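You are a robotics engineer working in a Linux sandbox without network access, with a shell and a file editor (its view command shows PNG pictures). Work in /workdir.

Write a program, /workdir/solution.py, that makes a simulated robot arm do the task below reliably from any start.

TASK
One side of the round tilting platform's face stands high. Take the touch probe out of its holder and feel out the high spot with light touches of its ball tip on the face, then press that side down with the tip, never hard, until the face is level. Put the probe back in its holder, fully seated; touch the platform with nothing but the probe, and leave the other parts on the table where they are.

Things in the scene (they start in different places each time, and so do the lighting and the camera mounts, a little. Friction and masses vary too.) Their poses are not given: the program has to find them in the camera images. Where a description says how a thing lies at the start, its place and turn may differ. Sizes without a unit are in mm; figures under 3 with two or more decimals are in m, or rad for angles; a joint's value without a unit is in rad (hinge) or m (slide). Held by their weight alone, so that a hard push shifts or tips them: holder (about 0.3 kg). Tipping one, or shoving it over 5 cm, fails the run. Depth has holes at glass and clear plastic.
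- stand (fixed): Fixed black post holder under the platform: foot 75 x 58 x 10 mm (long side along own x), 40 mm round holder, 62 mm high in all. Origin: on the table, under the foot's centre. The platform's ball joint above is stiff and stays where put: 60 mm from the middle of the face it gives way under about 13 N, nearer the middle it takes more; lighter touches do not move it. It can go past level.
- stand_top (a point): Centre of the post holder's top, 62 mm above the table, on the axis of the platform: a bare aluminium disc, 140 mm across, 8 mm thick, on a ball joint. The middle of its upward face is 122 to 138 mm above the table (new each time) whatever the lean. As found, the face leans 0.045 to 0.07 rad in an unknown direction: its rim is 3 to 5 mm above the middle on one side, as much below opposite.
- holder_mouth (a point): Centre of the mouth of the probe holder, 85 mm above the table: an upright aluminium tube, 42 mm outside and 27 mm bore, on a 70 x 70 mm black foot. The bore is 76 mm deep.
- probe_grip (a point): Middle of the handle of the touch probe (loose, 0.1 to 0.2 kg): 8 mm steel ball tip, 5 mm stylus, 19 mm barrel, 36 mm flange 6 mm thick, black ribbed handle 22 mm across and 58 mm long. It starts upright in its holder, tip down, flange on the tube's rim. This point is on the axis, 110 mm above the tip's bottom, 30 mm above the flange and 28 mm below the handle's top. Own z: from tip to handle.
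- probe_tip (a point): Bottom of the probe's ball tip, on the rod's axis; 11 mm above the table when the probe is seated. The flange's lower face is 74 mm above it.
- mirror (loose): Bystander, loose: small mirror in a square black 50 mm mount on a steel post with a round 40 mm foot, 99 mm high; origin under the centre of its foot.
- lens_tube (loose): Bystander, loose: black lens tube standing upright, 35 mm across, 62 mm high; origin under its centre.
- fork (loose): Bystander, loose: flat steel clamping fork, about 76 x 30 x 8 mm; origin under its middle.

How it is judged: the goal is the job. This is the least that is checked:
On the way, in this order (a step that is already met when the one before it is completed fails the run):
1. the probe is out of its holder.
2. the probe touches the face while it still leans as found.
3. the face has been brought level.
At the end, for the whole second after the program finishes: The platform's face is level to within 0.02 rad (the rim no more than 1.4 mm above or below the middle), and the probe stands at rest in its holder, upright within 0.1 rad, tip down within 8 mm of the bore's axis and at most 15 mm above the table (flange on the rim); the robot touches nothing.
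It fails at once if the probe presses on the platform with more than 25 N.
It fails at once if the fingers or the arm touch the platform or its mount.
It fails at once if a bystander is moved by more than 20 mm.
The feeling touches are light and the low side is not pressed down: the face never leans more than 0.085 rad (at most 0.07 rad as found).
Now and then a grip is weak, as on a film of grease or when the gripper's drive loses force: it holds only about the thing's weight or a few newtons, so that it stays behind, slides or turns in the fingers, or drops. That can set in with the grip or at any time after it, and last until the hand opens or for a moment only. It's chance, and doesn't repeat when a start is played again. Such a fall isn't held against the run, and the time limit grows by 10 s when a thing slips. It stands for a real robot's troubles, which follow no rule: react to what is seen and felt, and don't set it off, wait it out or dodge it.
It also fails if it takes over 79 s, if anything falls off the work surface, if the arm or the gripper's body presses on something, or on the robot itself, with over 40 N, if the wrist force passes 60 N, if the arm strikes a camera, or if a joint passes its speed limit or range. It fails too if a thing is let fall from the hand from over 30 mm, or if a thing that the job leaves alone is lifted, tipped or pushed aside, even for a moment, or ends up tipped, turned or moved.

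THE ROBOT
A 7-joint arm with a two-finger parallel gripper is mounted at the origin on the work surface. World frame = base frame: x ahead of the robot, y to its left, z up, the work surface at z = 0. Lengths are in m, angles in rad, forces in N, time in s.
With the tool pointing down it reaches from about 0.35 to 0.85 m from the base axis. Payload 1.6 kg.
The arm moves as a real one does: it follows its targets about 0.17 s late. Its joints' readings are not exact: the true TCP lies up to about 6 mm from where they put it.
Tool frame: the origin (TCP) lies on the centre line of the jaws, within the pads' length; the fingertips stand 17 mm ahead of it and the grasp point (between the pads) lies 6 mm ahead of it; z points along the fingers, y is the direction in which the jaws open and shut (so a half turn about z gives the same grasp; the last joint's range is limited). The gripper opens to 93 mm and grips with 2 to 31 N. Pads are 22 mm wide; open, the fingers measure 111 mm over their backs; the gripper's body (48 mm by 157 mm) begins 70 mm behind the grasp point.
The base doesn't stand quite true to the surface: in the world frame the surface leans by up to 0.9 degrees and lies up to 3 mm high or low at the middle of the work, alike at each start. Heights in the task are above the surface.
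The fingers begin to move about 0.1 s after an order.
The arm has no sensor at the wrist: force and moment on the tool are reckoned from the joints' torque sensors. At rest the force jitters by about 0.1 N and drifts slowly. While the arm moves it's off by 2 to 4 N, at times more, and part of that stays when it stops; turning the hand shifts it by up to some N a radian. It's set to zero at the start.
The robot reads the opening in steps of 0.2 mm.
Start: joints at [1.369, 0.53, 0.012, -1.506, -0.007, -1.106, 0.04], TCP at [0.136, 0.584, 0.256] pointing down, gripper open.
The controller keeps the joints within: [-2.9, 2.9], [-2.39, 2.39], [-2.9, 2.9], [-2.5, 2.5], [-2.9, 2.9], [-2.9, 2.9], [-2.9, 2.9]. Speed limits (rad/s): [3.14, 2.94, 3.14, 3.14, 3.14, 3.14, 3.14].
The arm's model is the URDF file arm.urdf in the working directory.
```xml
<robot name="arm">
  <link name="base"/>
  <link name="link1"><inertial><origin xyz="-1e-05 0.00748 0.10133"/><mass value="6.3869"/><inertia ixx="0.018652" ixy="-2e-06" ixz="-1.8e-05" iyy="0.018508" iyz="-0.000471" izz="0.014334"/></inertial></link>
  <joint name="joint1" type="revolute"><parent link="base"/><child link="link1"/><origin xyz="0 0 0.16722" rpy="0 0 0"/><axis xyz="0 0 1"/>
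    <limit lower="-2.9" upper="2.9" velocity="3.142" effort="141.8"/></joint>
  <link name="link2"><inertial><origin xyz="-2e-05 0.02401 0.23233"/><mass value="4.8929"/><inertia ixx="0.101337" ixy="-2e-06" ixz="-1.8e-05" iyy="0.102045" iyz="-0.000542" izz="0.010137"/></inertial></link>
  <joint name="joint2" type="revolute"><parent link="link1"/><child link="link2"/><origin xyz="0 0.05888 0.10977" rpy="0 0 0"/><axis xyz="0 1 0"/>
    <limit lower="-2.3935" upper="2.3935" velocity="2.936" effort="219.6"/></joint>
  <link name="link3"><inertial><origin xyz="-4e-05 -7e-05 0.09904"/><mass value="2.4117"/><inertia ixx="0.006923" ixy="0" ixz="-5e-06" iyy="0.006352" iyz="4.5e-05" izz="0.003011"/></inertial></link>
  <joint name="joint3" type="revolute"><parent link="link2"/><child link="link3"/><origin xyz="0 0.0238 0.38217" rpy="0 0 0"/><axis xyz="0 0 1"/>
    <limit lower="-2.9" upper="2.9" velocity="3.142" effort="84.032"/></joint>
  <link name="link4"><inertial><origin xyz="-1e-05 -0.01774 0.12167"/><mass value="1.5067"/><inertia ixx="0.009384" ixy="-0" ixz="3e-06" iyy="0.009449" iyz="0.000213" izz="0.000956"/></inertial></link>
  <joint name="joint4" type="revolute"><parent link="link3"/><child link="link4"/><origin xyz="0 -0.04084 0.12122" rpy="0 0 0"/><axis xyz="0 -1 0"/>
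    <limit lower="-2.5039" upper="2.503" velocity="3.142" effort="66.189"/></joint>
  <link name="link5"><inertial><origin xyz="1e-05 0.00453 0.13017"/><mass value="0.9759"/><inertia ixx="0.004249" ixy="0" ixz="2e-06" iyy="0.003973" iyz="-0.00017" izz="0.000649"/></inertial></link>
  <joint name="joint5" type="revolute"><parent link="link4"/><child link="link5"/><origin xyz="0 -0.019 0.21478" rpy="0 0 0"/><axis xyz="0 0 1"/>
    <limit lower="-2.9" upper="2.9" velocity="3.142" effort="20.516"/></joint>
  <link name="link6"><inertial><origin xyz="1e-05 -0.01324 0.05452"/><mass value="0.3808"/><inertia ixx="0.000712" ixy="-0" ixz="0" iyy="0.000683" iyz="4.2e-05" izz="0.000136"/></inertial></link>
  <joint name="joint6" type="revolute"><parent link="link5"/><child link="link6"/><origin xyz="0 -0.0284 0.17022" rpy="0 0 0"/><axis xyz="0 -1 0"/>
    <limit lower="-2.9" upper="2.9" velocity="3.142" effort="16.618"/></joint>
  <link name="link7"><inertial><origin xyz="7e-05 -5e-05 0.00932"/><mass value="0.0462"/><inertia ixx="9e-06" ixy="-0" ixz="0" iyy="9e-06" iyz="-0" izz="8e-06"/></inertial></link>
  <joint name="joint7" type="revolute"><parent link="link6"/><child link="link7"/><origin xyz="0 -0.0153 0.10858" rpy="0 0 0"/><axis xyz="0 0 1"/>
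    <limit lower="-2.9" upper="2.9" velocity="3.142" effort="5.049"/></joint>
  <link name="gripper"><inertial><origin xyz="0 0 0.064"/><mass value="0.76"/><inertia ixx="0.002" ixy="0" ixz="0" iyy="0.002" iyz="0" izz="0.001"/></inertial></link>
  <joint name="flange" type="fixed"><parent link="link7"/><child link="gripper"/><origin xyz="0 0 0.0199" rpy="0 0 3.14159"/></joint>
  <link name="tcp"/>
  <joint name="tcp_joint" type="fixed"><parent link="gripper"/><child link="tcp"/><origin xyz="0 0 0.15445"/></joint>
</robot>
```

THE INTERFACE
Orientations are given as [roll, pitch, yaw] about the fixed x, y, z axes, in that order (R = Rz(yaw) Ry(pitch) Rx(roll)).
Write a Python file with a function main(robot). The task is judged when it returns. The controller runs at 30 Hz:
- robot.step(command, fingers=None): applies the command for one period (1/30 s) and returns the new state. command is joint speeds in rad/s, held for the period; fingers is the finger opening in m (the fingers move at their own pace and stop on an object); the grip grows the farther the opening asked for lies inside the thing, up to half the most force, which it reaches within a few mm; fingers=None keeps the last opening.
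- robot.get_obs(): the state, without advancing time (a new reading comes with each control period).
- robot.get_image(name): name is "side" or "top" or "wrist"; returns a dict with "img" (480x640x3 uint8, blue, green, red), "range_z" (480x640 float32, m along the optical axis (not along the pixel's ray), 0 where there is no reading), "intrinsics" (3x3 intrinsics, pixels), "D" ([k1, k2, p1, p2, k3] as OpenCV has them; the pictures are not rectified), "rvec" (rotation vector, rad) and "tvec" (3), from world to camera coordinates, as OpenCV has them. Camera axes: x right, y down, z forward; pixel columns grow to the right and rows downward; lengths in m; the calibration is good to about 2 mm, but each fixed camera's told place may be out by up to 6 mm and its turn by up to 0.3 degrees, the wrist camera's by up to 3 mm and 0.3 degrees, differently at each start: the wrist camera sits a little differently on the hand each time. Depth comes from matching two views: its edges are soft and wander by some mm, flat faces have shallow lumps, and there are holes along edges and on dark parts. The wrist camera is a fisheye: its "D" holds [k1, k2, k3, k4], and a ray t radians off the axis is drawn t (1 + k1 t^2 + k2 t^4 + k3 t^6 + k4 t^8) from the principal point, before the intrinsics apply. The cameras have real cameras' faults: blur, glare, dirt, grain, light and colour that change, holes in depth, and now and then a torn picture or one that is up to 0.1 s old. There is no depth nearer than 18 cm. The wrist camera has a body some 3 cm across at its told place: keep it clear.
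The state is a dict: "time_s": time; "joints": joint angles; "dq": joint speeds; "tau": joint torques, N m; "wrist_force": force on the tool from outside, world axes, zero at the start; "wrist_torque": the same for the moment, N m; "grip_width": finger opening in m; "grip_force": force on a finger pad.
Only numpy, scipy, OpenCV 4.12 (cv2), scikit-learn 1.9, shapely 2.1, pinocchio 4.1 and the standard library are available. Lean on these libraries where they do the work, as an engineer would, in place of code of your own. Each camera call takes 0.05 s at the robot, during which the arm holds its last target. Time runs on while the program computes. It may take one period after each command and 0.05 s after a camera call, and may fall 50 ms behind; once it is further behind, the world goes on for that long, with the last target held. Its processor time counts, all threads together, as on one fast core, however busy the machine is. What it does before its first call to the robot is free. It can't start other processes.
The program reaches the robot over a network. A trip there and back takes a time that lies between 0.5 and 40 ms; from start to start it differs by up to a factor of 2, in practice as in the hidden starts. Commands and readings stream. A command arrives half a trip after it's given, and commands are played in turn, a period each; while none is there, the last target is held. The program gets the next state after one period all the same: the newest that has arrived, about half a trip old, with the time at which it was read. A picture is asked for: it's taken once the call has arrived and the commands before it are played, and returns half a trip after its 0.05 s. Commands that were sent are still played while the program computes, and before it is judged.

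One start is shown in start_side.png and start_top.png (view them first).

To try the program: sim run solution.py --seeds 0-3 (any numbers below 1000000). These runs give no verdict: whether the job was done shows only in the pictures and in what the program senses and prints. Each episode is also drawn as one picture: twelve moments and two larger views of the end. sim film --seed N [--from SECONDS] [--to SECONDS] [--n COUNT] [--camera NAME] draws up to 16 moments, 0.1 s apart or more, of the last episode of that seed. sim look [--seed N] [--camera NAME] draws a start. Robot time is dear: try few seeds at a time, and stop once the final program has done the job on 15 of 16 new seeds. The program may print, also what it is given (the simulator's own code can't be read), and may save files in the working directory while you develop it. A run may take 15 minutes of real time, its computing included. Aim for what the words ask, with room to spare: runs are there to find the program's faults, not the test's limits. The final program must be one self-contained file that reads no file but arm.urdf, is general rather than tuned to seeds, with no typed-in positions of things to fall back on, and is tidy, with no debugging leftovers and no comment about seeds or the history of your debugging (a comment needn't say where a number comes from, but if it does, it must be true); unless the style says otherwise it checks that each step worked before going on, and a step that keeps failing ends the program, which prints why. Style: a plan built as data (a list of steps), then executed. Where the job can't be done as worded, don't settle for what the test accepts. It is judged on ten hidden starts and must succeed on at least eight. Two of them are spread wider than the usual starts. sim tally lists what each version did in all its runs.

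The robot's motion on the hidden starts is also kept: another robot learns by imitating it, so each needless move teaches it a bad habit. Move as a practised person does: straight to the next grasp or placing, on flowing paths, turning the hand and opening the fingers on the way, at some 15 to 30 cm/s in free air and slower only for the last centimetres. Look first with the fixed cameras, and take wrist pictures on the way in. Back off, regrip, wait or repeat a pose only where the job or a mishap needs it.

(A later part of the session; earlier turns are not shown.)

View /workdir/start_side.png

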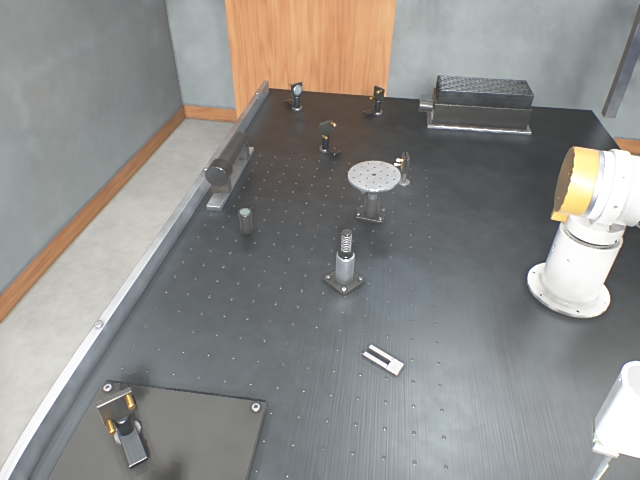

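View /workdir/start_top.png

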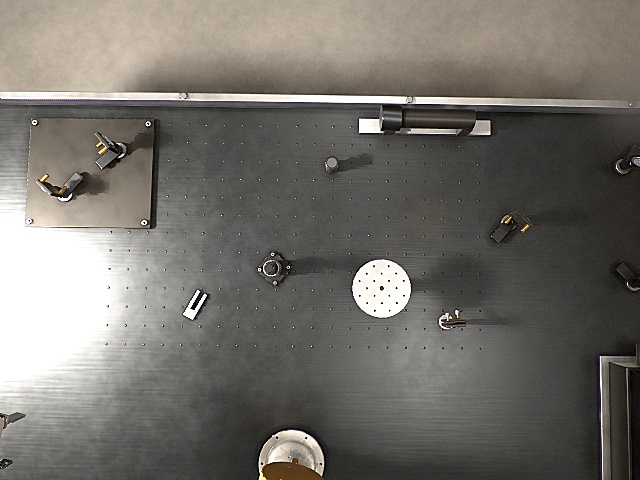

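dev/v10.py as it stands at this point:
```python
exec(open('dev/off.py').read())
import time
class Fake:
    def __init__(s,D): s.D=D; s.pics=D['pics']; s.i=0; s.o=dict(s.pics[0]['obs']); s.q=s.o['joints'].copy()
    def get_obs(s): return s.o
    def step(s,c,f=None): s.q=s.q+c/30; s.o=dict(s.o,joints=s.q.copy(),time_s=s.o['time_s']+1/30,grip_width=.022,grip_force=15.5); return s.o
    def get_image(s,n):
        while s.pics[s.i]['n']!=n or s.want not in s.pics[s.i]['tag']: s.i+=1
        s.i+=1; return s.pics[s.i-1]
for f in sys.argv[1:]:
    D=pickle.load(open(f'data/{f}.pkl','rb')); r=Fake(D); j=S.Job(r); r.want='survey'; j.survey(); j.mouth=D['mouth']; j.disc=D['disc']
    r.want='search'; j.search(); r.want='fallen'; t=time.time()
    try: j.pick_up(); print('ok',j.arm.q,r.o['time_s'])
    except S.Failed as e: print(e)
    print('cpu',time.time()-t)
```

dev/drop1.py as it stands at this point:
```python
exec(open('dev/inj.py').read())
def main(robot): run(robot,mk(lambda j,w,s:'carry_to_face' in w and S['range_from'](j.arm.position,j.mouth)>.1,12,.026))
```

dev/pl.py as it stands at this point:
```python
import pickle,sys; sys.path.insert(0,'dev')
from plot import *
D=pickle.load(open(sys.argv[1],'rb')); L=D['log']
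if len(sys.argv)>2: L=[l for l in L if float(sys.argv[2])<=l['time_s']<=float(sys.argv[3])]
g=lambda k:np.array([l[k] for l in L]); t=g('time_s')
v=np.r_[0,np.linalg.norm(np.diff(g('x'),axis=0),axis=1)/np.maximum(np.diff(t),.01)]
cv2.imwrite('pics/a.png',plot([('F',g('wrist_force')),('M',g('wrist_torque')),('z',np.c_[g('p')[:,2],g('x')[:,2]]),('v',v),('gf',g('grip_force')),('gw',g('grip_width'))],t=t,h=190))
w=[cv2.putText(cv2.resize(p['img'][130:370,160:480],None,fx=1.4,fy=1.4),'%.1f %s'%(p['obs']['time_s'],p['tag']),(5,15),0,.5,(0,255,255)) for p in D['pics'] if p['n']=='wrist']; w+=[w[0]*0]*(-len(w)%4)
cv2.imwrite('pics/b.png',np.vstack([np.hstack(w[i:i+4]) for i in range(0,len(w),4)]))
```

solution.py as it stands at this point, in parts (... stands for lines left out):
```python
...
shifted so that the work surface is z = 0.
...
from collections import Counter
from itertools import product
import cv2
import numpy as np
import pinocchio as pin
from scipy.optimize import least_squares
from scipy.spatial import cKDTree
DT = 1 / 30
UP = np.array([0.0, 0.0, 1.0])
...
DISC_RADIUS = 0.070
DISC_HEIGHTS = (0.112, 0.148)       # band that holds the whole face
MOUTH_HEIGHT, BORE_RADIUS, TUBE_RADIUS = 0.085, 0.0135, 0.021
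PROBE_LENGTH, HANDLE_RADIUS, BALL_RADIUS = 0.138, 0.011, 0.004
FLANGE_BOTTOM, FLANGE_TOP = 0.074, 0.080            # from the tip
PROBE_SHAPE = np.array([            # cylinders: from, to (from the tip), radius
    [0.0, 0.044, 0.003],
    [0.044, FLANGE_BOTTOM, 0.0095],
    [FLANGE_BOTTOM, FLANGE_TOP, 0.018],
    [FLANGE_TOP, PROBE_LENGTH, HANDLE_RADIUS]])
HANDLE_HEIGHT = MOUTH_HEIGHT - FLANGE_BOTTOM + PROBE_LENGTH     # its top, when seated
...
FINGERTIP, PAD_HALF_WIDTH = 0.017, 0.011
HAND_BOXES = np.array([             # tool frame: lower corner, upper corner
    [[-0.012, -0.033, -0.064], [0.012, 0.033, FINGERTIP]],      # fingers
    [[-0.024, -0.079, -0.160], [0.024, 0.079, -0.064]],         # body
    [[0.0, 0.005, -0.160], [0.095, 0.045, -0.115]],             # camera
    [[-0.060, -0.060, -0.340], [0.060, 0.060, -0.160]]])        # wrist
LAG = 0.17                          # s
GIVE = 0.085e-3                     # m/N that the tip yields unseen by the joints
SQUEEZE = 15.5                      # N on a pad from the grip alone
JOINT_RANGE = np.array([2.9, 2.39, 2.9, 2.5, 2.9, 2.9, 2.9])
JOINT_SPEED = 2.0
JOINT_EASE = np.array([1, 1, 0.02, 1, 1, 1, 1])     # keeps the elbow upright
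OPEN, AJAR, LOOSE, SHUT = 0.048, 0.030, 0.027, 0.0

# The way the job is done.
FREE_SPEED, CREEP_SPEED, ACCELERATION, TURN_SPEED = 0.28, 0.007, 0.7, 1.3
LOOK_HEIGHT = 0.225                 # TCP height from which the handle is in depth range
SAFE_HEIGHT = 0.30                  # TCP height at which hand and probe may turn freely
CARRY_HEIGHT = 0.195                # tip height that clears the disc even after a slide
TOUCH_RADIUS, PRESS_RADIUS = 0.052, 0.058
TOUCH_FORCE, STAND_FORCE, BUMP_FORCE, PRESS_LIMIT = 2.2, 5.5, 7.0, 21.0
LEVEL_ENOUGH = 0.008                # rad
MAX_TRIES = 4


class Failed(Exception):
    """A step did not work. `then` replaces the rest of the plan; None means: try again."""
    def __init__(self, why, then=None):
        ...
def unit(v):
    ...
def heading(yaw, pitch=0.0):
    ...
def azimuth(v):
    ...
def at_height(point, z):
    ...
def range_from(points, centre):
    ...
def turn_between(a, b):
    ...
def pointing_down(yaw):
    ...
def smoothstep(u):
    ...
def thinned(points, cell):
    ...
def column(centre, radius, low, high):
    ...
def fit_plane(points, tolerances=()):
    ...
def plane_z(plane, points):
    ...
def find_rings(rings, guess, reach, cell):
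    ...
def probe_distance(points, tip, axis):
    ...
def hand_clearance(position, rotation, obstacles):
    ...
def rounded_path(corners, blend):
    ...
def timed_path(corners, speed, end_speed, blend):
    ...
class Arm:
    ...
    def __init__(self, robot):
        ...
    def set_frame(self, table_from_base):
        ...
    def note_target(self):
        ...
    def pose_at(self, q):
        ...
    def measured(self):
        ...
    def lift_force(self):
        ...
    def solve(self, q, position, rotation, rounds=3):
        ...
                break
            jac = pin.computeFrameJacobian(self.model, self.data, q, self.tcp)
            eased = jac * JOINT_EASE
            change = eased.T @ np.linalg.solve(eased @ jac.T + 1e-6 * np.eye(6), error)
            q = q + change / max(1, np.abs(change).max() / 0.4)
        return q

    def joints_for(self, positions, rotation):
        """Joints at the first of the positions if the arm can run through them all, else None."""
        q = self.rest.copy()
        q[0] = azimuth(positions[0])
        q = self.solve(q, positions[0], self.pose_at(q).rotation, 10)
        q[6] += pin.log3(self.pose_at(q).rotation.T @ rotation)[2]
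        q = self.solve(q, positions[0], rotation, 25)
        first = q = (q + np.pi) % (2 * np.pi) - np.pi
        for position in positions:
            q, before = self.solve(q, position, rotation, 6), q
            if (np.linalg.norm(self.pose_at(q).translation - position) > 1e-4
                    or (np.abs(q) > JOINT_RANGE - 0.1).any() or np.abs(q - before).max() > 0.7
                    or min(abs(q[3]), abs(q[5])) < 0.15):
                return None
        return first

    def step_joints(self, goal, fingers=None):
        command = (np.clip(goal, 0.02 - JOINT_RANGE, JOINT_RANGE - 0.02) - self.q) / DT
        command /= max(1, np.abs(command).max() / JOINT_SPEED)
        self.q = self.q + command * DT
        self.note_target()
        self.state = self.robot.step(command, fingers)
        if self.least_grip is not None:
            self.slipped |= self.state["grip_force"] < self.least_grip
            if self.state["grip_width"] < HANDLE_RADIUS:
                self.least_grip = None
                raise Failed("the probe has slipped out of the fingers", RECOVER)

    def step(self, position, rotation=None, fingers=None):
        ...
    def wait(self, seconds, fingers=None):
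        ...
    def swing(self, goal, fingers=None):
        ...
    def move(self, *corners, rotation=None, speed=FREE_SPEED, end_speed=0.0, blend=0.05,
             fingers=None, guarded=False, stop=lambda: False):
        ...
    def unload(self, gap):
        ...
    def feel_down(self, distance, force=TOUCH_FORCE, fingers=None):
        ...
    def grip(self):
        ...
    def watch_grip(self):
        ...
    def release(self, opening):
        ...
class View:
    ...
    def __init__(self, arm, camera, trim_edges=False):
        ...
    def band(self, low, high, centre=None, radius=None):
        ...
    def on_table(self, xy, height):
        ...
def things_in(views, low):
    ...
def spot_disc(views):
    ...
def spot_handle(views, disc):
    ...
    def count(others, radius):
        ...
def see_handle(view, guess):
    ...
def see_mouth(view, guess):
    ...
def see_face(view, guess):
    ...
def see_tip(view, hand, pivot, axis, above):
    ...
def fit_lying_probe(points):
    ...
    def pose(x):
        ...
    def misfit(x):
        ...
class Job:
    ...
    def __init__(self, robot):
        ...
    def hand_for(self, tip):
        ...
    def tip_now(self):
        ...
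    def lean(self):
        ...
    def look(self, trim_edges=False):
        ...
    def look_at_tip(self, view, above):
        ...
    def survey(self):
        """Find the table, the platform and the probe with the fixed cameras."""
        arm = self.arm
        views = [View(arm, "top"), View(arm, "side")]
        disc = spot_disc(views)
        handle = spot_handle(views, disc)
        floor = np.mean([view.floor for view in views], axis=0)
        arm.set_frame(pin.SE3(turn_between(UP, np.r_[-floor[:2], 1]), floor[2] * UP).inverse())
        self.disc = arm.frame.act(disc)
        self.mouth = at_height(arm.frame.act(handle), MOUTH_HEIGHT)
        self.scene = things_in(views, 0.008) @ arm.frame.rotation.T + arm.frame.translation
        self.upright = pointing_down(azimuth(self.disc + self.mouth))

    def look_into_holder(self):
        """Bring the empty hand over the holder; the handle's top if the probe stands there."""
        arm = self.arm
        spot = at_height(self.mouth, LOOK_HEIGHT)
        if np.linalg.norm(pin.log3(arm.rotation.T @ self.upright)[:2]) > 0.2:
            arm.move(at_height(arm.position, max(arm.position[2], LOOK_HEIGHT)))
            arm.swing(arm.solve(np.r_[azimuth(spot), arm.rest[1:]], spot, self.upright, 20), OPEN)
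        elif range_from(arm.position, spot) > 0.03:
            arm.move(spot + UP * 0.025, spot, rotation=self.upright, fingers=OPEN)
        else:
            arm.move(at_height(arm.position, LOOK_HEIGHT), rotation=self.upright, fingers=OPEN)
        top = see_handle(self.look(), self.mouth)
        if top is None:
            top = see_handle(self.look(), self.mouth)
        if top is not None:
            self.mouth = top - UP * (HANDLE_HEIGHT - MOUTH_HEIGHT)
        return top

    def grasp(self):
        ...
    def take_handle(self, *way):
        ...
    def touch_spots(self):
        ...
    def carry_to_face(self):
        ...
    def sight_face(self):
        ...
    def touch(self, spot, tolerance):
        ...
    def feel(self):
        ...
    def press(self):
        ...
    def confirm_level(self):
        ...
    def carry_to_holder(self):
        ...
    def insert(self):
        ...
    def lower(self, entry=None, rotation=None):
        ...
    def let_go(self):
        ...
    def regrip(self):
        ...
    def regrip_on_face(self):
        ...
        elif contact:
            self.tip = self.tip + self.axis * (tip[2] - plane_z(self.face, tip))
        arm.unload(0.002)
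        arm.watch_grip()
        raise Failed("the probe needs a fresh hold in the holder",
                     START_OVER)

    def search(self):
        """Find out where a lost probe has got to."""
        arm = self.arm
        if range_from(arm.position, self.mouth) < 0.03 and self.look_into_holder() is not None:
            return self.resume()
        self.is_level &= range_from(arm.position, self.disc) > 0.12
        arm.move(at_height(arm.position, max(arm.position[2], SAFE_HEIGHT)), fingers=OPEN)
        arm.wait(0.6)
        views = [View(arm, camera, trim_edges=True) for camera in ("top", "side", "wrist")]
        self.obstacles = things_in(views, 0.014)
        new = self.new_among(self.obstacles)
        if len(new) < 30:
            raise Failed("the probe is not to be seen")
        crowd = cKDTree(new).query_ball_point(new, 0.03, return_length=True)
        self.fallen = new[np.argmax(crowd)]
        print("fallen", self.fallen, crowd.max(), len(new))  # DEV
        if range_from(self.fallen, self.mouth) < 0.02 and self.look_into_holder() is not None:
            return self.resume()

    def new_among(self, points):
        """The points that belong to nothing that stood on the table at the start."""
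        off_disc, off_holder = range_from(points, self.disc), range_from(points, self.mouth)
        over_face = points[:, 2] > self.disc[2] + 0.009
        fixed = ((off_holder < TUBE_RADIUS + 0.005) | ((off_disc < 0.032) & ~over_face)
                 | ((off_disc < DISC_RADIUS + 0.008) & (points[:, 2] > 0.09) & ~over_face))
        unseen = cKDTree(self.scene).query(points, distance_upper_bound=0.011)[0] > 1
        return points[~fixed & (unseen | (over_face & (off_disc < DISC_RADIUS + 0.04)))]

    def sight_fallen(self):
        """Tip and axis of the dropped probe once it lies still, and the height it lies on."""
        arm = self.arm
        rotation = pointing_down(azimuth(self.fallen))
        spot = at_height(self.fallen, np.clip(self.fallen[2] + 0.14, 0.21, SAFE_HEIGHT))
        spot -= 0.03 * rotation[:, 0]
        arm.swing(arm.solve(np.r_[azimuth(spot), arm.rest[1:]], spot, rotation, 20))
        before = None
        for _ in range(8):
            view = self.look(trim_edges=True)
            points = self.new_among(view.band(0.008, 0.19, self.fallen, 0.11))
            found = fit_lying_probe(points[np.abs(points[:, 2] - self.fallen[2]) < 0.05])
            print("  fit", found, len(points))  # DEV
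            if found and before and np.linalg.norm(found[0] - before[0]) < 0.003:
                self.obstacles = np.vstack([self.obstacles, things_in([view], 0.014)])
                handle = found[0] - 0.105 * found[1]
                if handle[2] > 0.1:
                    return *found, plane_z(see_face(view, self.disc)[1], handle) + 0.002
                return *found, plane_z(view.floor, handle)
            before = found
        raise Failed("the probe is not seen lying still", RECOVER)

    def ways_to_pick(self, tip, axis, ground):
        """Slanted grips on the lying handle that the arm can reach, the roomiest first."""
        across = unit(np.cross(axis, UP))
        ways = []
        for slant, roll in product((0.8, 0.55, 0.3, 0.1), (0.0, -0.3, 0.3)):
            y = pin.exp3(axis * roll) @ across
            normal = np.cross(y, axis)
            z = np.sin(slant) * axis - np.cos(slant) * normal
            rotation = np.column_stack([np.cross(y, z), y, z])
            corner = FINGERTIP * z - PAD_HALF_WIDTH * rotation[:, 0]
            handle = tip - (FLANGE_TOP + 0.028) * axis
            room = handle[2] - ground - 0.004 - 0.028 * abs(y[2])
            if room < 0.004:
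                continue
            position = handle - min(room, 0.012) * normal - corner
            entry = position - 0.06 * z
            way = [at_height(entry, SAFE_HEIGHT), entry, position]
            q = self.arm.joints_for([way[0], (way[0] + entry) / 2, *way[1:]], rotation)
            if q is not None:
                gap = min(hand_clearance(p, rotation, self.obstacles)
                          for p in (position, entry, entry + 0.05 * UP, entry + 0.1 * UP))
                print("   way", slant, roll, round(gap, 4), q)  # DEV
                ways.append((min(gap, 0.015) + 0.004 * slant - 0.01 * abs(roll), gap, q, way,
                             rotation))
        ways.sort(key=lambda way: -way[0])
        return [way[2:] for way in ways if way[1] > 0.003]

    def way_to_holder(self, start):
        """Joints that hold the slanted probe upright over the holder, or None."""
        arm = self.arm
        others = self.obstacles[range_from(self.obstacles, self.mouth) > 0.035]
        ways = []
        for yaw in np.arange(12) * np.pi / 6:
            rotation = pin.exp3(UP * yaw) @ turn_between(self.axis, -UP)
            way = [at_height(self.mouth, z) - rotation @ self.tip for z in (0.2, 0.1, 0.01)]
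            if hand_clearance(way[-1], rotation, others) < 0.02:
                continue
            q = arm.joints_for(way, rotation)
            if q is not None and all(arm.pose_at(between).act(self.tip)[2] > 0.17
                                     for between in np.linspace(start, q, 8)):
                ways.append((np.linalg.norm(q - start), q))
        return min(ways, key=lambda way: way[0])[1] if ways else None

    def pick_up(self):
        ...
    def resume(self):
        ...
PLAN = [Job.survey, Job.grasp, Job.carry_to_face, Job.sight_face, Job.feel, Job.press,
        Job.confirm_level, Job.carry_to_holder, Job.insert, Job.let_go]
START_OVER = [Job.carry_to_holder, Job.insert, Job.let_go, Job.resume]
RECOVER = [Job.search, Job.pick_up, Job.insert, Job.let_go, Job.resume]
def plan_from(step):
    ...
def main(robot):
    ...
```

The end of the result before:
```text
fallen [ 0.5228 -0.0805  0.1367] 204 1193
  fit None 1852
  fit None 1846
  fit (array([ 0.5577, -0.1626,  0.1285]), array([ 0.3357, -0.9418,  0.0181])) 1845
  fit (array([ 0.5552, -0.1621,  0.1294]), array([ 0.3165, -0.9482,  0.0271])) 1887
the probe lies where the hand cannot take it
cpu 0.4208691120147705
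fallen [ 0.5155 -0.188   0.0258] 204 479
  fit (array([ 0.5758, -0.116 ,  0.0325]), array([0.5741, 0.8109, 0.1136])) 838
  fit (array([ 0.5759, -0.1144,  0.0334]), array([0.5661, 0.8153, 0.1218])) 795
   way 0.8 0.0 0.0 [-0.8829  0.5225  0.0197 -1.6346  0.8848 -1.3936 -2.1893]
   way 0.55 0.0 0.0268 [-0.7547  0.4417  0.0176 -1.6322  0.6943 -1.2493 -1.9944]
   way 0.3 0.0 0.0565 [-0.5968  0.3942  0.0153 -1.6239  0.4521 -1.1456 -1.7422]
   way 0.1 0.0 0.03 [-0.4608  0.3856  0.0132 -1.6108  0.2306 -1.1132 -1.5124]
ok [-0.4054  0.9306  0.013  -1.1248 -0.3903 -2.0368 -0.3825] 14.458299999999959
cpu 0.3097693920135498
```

```bash
cd /workdir; python3 - <<'E'
s=open('solution.py').read()
a=s.index("    def joints_for"); b=s.index("    def step_joints")
s=s[:a]+'''    def upright_joints(self, position, rotation, elbow=0.0):
        """Joints for a pose with the hand pointing down, the elbow swung out by `elbow`."""
        q = self.rest.copy()
        q[0], q[2] = azimuth(position), elbow
        return self.solve(q, position, rotation, 20)

    def joints_for(self, positions, rotation):
        """Joints at the first of the positions if the arm can run through them all, else None."""
        down = pointing_down(azimuth(positions[0]))
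        for elbow in (0.0, 0.7, -0.7):
            q = self.upright_joints(positions[0], down, elbow)
            q[6] += pin.log3(down.T @ rotation)[2]
            q = self.solve(q, positions[0], rotation, 25)
            first = q = (q + np.pi) % (2 * np.pi) - np.pi
            for position in positions:
                q, before = self.solve(q, position, rotation, 6), q
                if (np.linalg.norm(self.pose_at(q).translation - position) > 1e-4
                        or (np.abs(q) > JOINT_RANGE - 0.1).any() or np.abs(q - before).max() > 0.7
                        or min(abs(q[3]), abs(q[5])) < 0.15):
                    break
            else:
                return first
        return None

'''+s[b:]
s=s.replace("arm.solve(np.r_[azimuth(spot), arm.rest[1:]], spot, self.upright, 20)","arm.upright_joints(spot, self.upright)")
s=s.replace("arm.solve(np.r_[azimuth(spot), arm.rest[1:]], spot, rotation, 20)","arm.upright_joints(spot, rotation)")
a=s.index("    def search"); b=s.index("    def way_to_holder")
s=s[:a]+'''    def search(self):
        """Find out where a lost probe has got to."""
        arm = self.arm
        if range_from(arm.position, self.mouth) < 0.03 and self.look_into_holder() is not None:
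            return self.resume()
        arm.move(at_height(arm.position, max(arm.position[2], SAFE_HEIGHT)), fingers=OPEN)
        arm.wait(0.6)
        *fixed, wrist = [View(arm, camera, trim_edges=True) for camera in ("top", "side", "wrist")]
        if range_from(arm.position, self.disc) < 0.15:      # it may have struck the face
            self.disc, self.face = see_face(wrist, self.disc)
            self.is_level = False
        self.obstacles = things_in([*fixed, wrist], 0.014)
        close = things_in([wrist], 0.014)
        new = np.vstack([self.obstacles[self.is_new(self.obstacles)], close[self.on_face(close)]])
        if len(new) < 30:
            raise Failed("the probe is not to be seen")
        crowd = cKDTree(new).query_ball_point(new, 0.03, return_length=True)
        self.fallen = new[np.argmax(crowd)]
        print("fallen", self.fallen, crowd.max(), len(new))  # DEV
        if range_from(self.fallen, self.mouth) < 0.02 and self.look_into_holder() is not None:
            return self.resume()

    def is_new(self, points):
        """Which points are of nothing that stood on the table at the start."""
        off_disc, off_holder = range_from(points, self.disc), range_from(points, self.mouth)
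        known = ((off_holder < TUBE_RADIUS + 0.005) & (points[:, 2] < self.mouth[2] + 0.01)
                 | (off_disc < np.where(points[:, 2] > 0.09, DISC_RADIUS + 0.015, 0.032)))
        return ~known & (cKDTree(self.scene).query(points, distance_upper_bound=0.011)[0] > 1)

    def on_face(self, points):
        """Which of the wrist camera's points are of something that lies on the face."""
        if self.face is None:
            return np.zeros(len(points), bool)
        return ((range_from(points, self.disc) < DISC_RADIUS + 0.05)
                & (points[:, 2] > plane_z(self.face, points) + 0.006))

    def sight_fallen(self):
        """Tip and axis of the dropped probe once it lies still, and the height it lies on."""
        arm = self.arm
        rotation = pointing_down(azimuth(self.fallen))
        spot = at_height(self.fallen, np.clip(self.fallen[2] + 0.12, 0.22, SAFE_HEIGHT))
        arm.swing(arm.upright_joints(spot - 0.03 * rotation[:, 0], rotation))
        before = None
        for _ in range(8):
            view = self.look(trim_edges=True)
            points = view.band(0.008, 0.19, self.fallen, 0.11)
            points = points[np.abs(points[:, 2] - self.fallen[2]) < 0.05]
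            found = fit_lying_probe(points[self.is_new(points) | self.on_face(points)])
            print("  fit", found, len(points))  # DEV
            if found and before and np.linalg.norm(found[0] - before[0]) < 0.003:
                self.obstacles = np.vstack([self.obstacles, things_in([view], 0.014)])
                handle = found[0] - PICK_PLACE * found[1]
                if handle[2] > 0.1:
                    return *found, plane_z(see_face(view, self.disc)[1], handle) + 0.003
                return *found, plane_z(view.floor, handle)
            before = found
        raise Failed("the probe is not seen lying still", RECOVER)

    def ways_to_pick(self, tip, axis, ground):
        """Slanted grips on the lying handle that are within reach and clear of other things."""
        y = unit(np.cross(axis, UP))
        normal = np.cross(y, axis)
        handle = tip - PICK_PLACE * axis
        depth = min(handle[2] - ground - 0.004, 0.012)      # of the pads, below the axis
        others = self.obstacles[self.obstacles[:, 2] > ground + 0.008] if ground > 0.1 \\
            else self.obstacles
        for least_gap, slant in product((0.012, 0.004), (0.7, 0.5, 0.3, 0.1)):
            z = np.sin(slant) * axis - np.cos(slant) * normal
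            rotation = np.column_stack([np.cross(y, z), y, z])
            position = handle - depth * normal - rotation @ [-PAD_HALF_WIDTH, 0, FINGERTIP]
            entry = position + 0.03 * normal
            way = [at_height(entry, SAFE_HEIGHT), entry, position]
            gap = min(hand_clearance(p, rotation, others)
                      for p in [position, *np.linspace(entry, way[0], 8)])
            print("   way", slant, round(gap, 4))  # DEV
            if gap > least_gap and depth > 0.003:
                q = self.arm.joints_for([*np.linspace(way[0], entry, 3), position], rotation)
                if q is not None:
                    yield q, way, rotation

'''+s[b:]
s=s.replace("TOUCH_FORCE, STAND","PICK_PLACE = 0.110                  # where a lying probe is taken, from its tip\nTOUCH_FORCE, STAND")
s=s.replace('''        self.scene = things_in(views, 0.008) @ arm.frame.rotation.T + arm.frame.translation
''','''        scene = things_in(views, 0.008)
        scene = scene[range_from(scene, handle) > 0.03]
        self.scene = scene @ arm.frame.rotation.T + arm.frame.translation
''')
open('solution.py','w').write(s)
E
python3 dev/v10.py r_48_8 r_59_6
```

```text
fallen [0.4612 0.0406 0.0188] 201 832
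  fit (array([ 0.4438, -0.0688,  0.0363]), array([-0.1577, -0.9807,  0.1158])) 1116
  fit (array([ 0.4438, -0.0688,  0.0364]), array([-0.1585, -0.9803,  0.1178])) 1158
   way 0.7 0.0
   way 0.5 0.0147
ok [-0.1065  0.7619  0.0076 -1.4014  0.792  -1.7193  0.7525] 13.358299999999963
cpu 0.32250046730041504
fallen [ 0.5155 -0.188   0.0258] 204 410
  fit (array([ 0.5758, -0.116 ,  0.0325]), array([0.5741, 0.8109, 0.1136])) 800
  fit (array([ 0.5759, -0.1144,  0.0334]), array([0.5661, 0.8153, 0.1218])) 743
   way 0.7 0.005
   way 0.5 0.0316
ok [-0.3969  0.9572  0.0015 -1.103  -0.4032 -2.0774 -0.3933] 14.15829999999996
cpu 0.2931039333343506
```

```bash
cd /workdir; sim run dev/drop1.py --seeds 9-10
```

```text
seed 9: ran (61.81 s, 0.55 s of it while the program computed)
  peaks (forces smoothed over 0.04 s; joint_speed as a share of its limit): {'wrist_N': 12.5, 'joint_speed': 0.52}
  printed:
    0.0 survey
    6.4 grasp
    INJECT 7.575
    8.2 s, carry_to_face: the probe has slipped out of the fingers
    fallen [0.2998 0.0274 0.0218] 131 771
    9.2 search
      fit (array([0.2465, 0.0836, 0.0345]), array([-0.3747,  0.9207,  0.1091])) 711
      fit (array([0.2457, 0.0835, 0.0343]), array([-0.3814,  0.9184,  0.1052])) 768
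       way 0.7 0.0
       way 0.5 0.0
       way 0.3 0.0
       way 0.1 0.0
       way 0.7 0.0
       way 0.5 0.0
       way 0.3 0.0
       way 0.1 0.0
    10.9 s, pick_up: the probe lies where the hand cannot take it
    fallen [0.2852 0.0001 0.0215] 329 1294
    12.6 search
      fit (array([0.2481, 0.0837, 0.0345]), array([-0.3635,  0.9251,  0.1099])) 730
      fit (array([0.2473, 0.0835, 0.0349]), array([-0.3688,  0.9227,  0.1119])) 755
       way 0.7 0.0025
       way 0.5 0.0152
    22.8 pick_up
    tip [0.0902 0.     0.0613] [ 0.0924 -0.0023  0.0632] mouth [0.5183 0.1453 0.0949] [0.5143 0.1508 0.0926]
      seat [ 0.0004  0.0001 -0.0001]
    26.6 insert
    28.8 let_go
    28.8 resume
    32.7 s, grasp: the fingers do not hold the handle firmly
    35.5 regrip
    37.6 carry_to_face
    tip [-0.0005  0.0001  0.0952] [0.0013 0.0017 0.0945] face [ 0.4814 -0.0955  0.1331] [0.0747 0.0163 0.0987] [ 0.0111 -0.0004  0.0053]
    37.8 sight_face
      touch [ 0.43   -0.0988  0.129 ] off -0.19
      touch [ 0.5052 -0.049   0.135 ] off -0.70
      touch [ 0.5106 -0.139   0.1341] off -0.52
    felt a lean of 0.0655 rad
    [0.0639 0.0142] [0.0695 0.014  0.1006]
    43.9 feel
      touch [ 0.5385 -0.0831  0.1368] off 0.03
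      press load 13.8 left 0.09
    47.4 press
      touch [ 0.5051 -0.049   0.1328] off -0.04
      touch [ 0.5106 -0.139   0.133 ] off 0.16
      touch [ 0.43   -0.0988  0.1322] off -0.16
    felt a lean of 0.0036 rad
    [ 0.0029 -0.002 ] [ 0.0085 -0.0022  0.1284]
    53.2 confirm_level
    54.9 carry_to_holder
    tip [-0.0005  0.0001  0.0952] [0.0014 0.0014 0.0958] mouth [0.5193 0.1468 0.095 ] [0.5183 0.1463 0.0951]
      seat [0.0005 0.0001 0.0001]
    58.7 insert
    60.2 let_go
    done: the face is level and the probe is back in its holder
    data/r_48_9.pkl grip 0.0..19.1 frame slope [ 0.004  -0.0117]
seed 10: ran (75.13 s, 0.45 s of it while the program computed)
  peaks (forces smoothed over 0.04 s; joint_speed as a share of its limit): {'wrist_N': 14.97, 'joint_speed': 0.52}
  printed:
    0.0 survey
    7.3 grasp
    INJECT 8.4583
    9.1 s, carry_to_face: the probe has slipped out of the fingers
    fallen [ 0.5163 -0.1917  0.0244] 163 325
    10.0 search
      fit (array([ 0.5772, -0.1173,  0.0328]), array([0.5809, 0.8054, 0.1177])) 796
      fit (array([ 0.577 , -0.1176,  0.0322]), array([0.5822, 0.8055, 0.1106])) 782
       way 0.7 0.005
       way 0.5 0.0316
    19.8 pick_up
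    tip [0.0902 0.     0.0612] None mouth [ 0.4363 -0.313   0.0915] [ 0.4353 -0.311   0.0922]
      seat [ 0.0002 -0.0002 -0.0025]
    23.9 insert
    26.5 s, let_go: the probe does not stand in the holder
    fallen [ 0.2311 -0.3252  0.0231] 188 406
    28.5 search
      fit (array([ 0.3261, -0.3211,  0.0327]), array([0.9889, 0.0822, 0.1236])) 755
      fit (array([ 0.3265, -0.321 ,  0.0327]), array([0.9885, 0.0844, 0.1257])) 795
       way 0.7 0.0548
       way 0.5 0.0674
    39.1 pick_up
    tip [ 0.0901 -0.      0.0614] [ 0.0871 -0.0003  0.0614] mouth [ 0.4353 -0.311   0.0922] [ 0.4398 -0.311   0.0919]
      seat [ 0.0003 -0.0002 -0.005 ]
    43.5 insert
    45.7 let_go
    45.7 resume
    48.9 grasp
    51.1 carry_to_face
    tip [-0.0005 -0.0001  0.0978] [ 0.0006 -0.0016  0.0973] face [ 0.6    -0.0709  0.1335] [-0.0497  0.0263  0.1651] [0.0093 0.0025 0.0012]
    51.3 sight_face
      touch [ 0.5516 -0.053   0.1363] off -0.05
      touch [ 0.6093 -0.1222  0.1319] off 0.27
      touch [ 0.6404 -0.0377  0.132 ] off -0.31
    felt a lean of 0.0592 rad
    [-0.0561  0.0189] [-0.0515  0.0202  0.1657]
    57.1 feel
      touch [ 0.5455 -0.0524  0.1366] off -0.02
      press load 14.9 left 0.08
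    60.6 press
      touch [ 0.5516 -0.053   0.1333] off 0.06
      touch [ 0.6094 -0.1222  0.1336] off 0.16
      touch [ 0.6403 -0.0376  0.1335] off -0.17
    felt a lean of 0.0038 rad
    [-0.0021 -0.0032] [ 0.0026 -0.0019  0.1318]
    66.3 confirm_level
    68.3 carry_to_holder
    tip [-0.0005 -0.0001  0.0978] [ 0.0006 -0.0019  0.0976] mouth [ 0.4438 -0.3115  0.0915] [ 0.4438 -0.311   0.0917]
      seat [ 0.0003 -0.0004  0.0001]
    72.0 insert
    73.5 let_go
    done: the face is level and the probe is back in its holder
    data/r_59_7.pkl grip 0.0..19.5 frame slope [ 0.0029 -0.0103]
seed 9 drawn, picture: /workdir/pics/film_20_9.png
seed 10 drawn, picture: /workdir/pics/film_20_10.png
2 run
```

```bash
cd /workdir; sim film --seed 10 --from 15 --to 27 --n 16; python3 dev/pl.py data/r_59_7.pkl 16 48; ls -t pics | head -3
```

View /workdir/pics/a.png

View /workdir/pics/b.png

```text
picture: /workdir/pics/part_0_10.png
b.png
a.png
part_0_10.png
```

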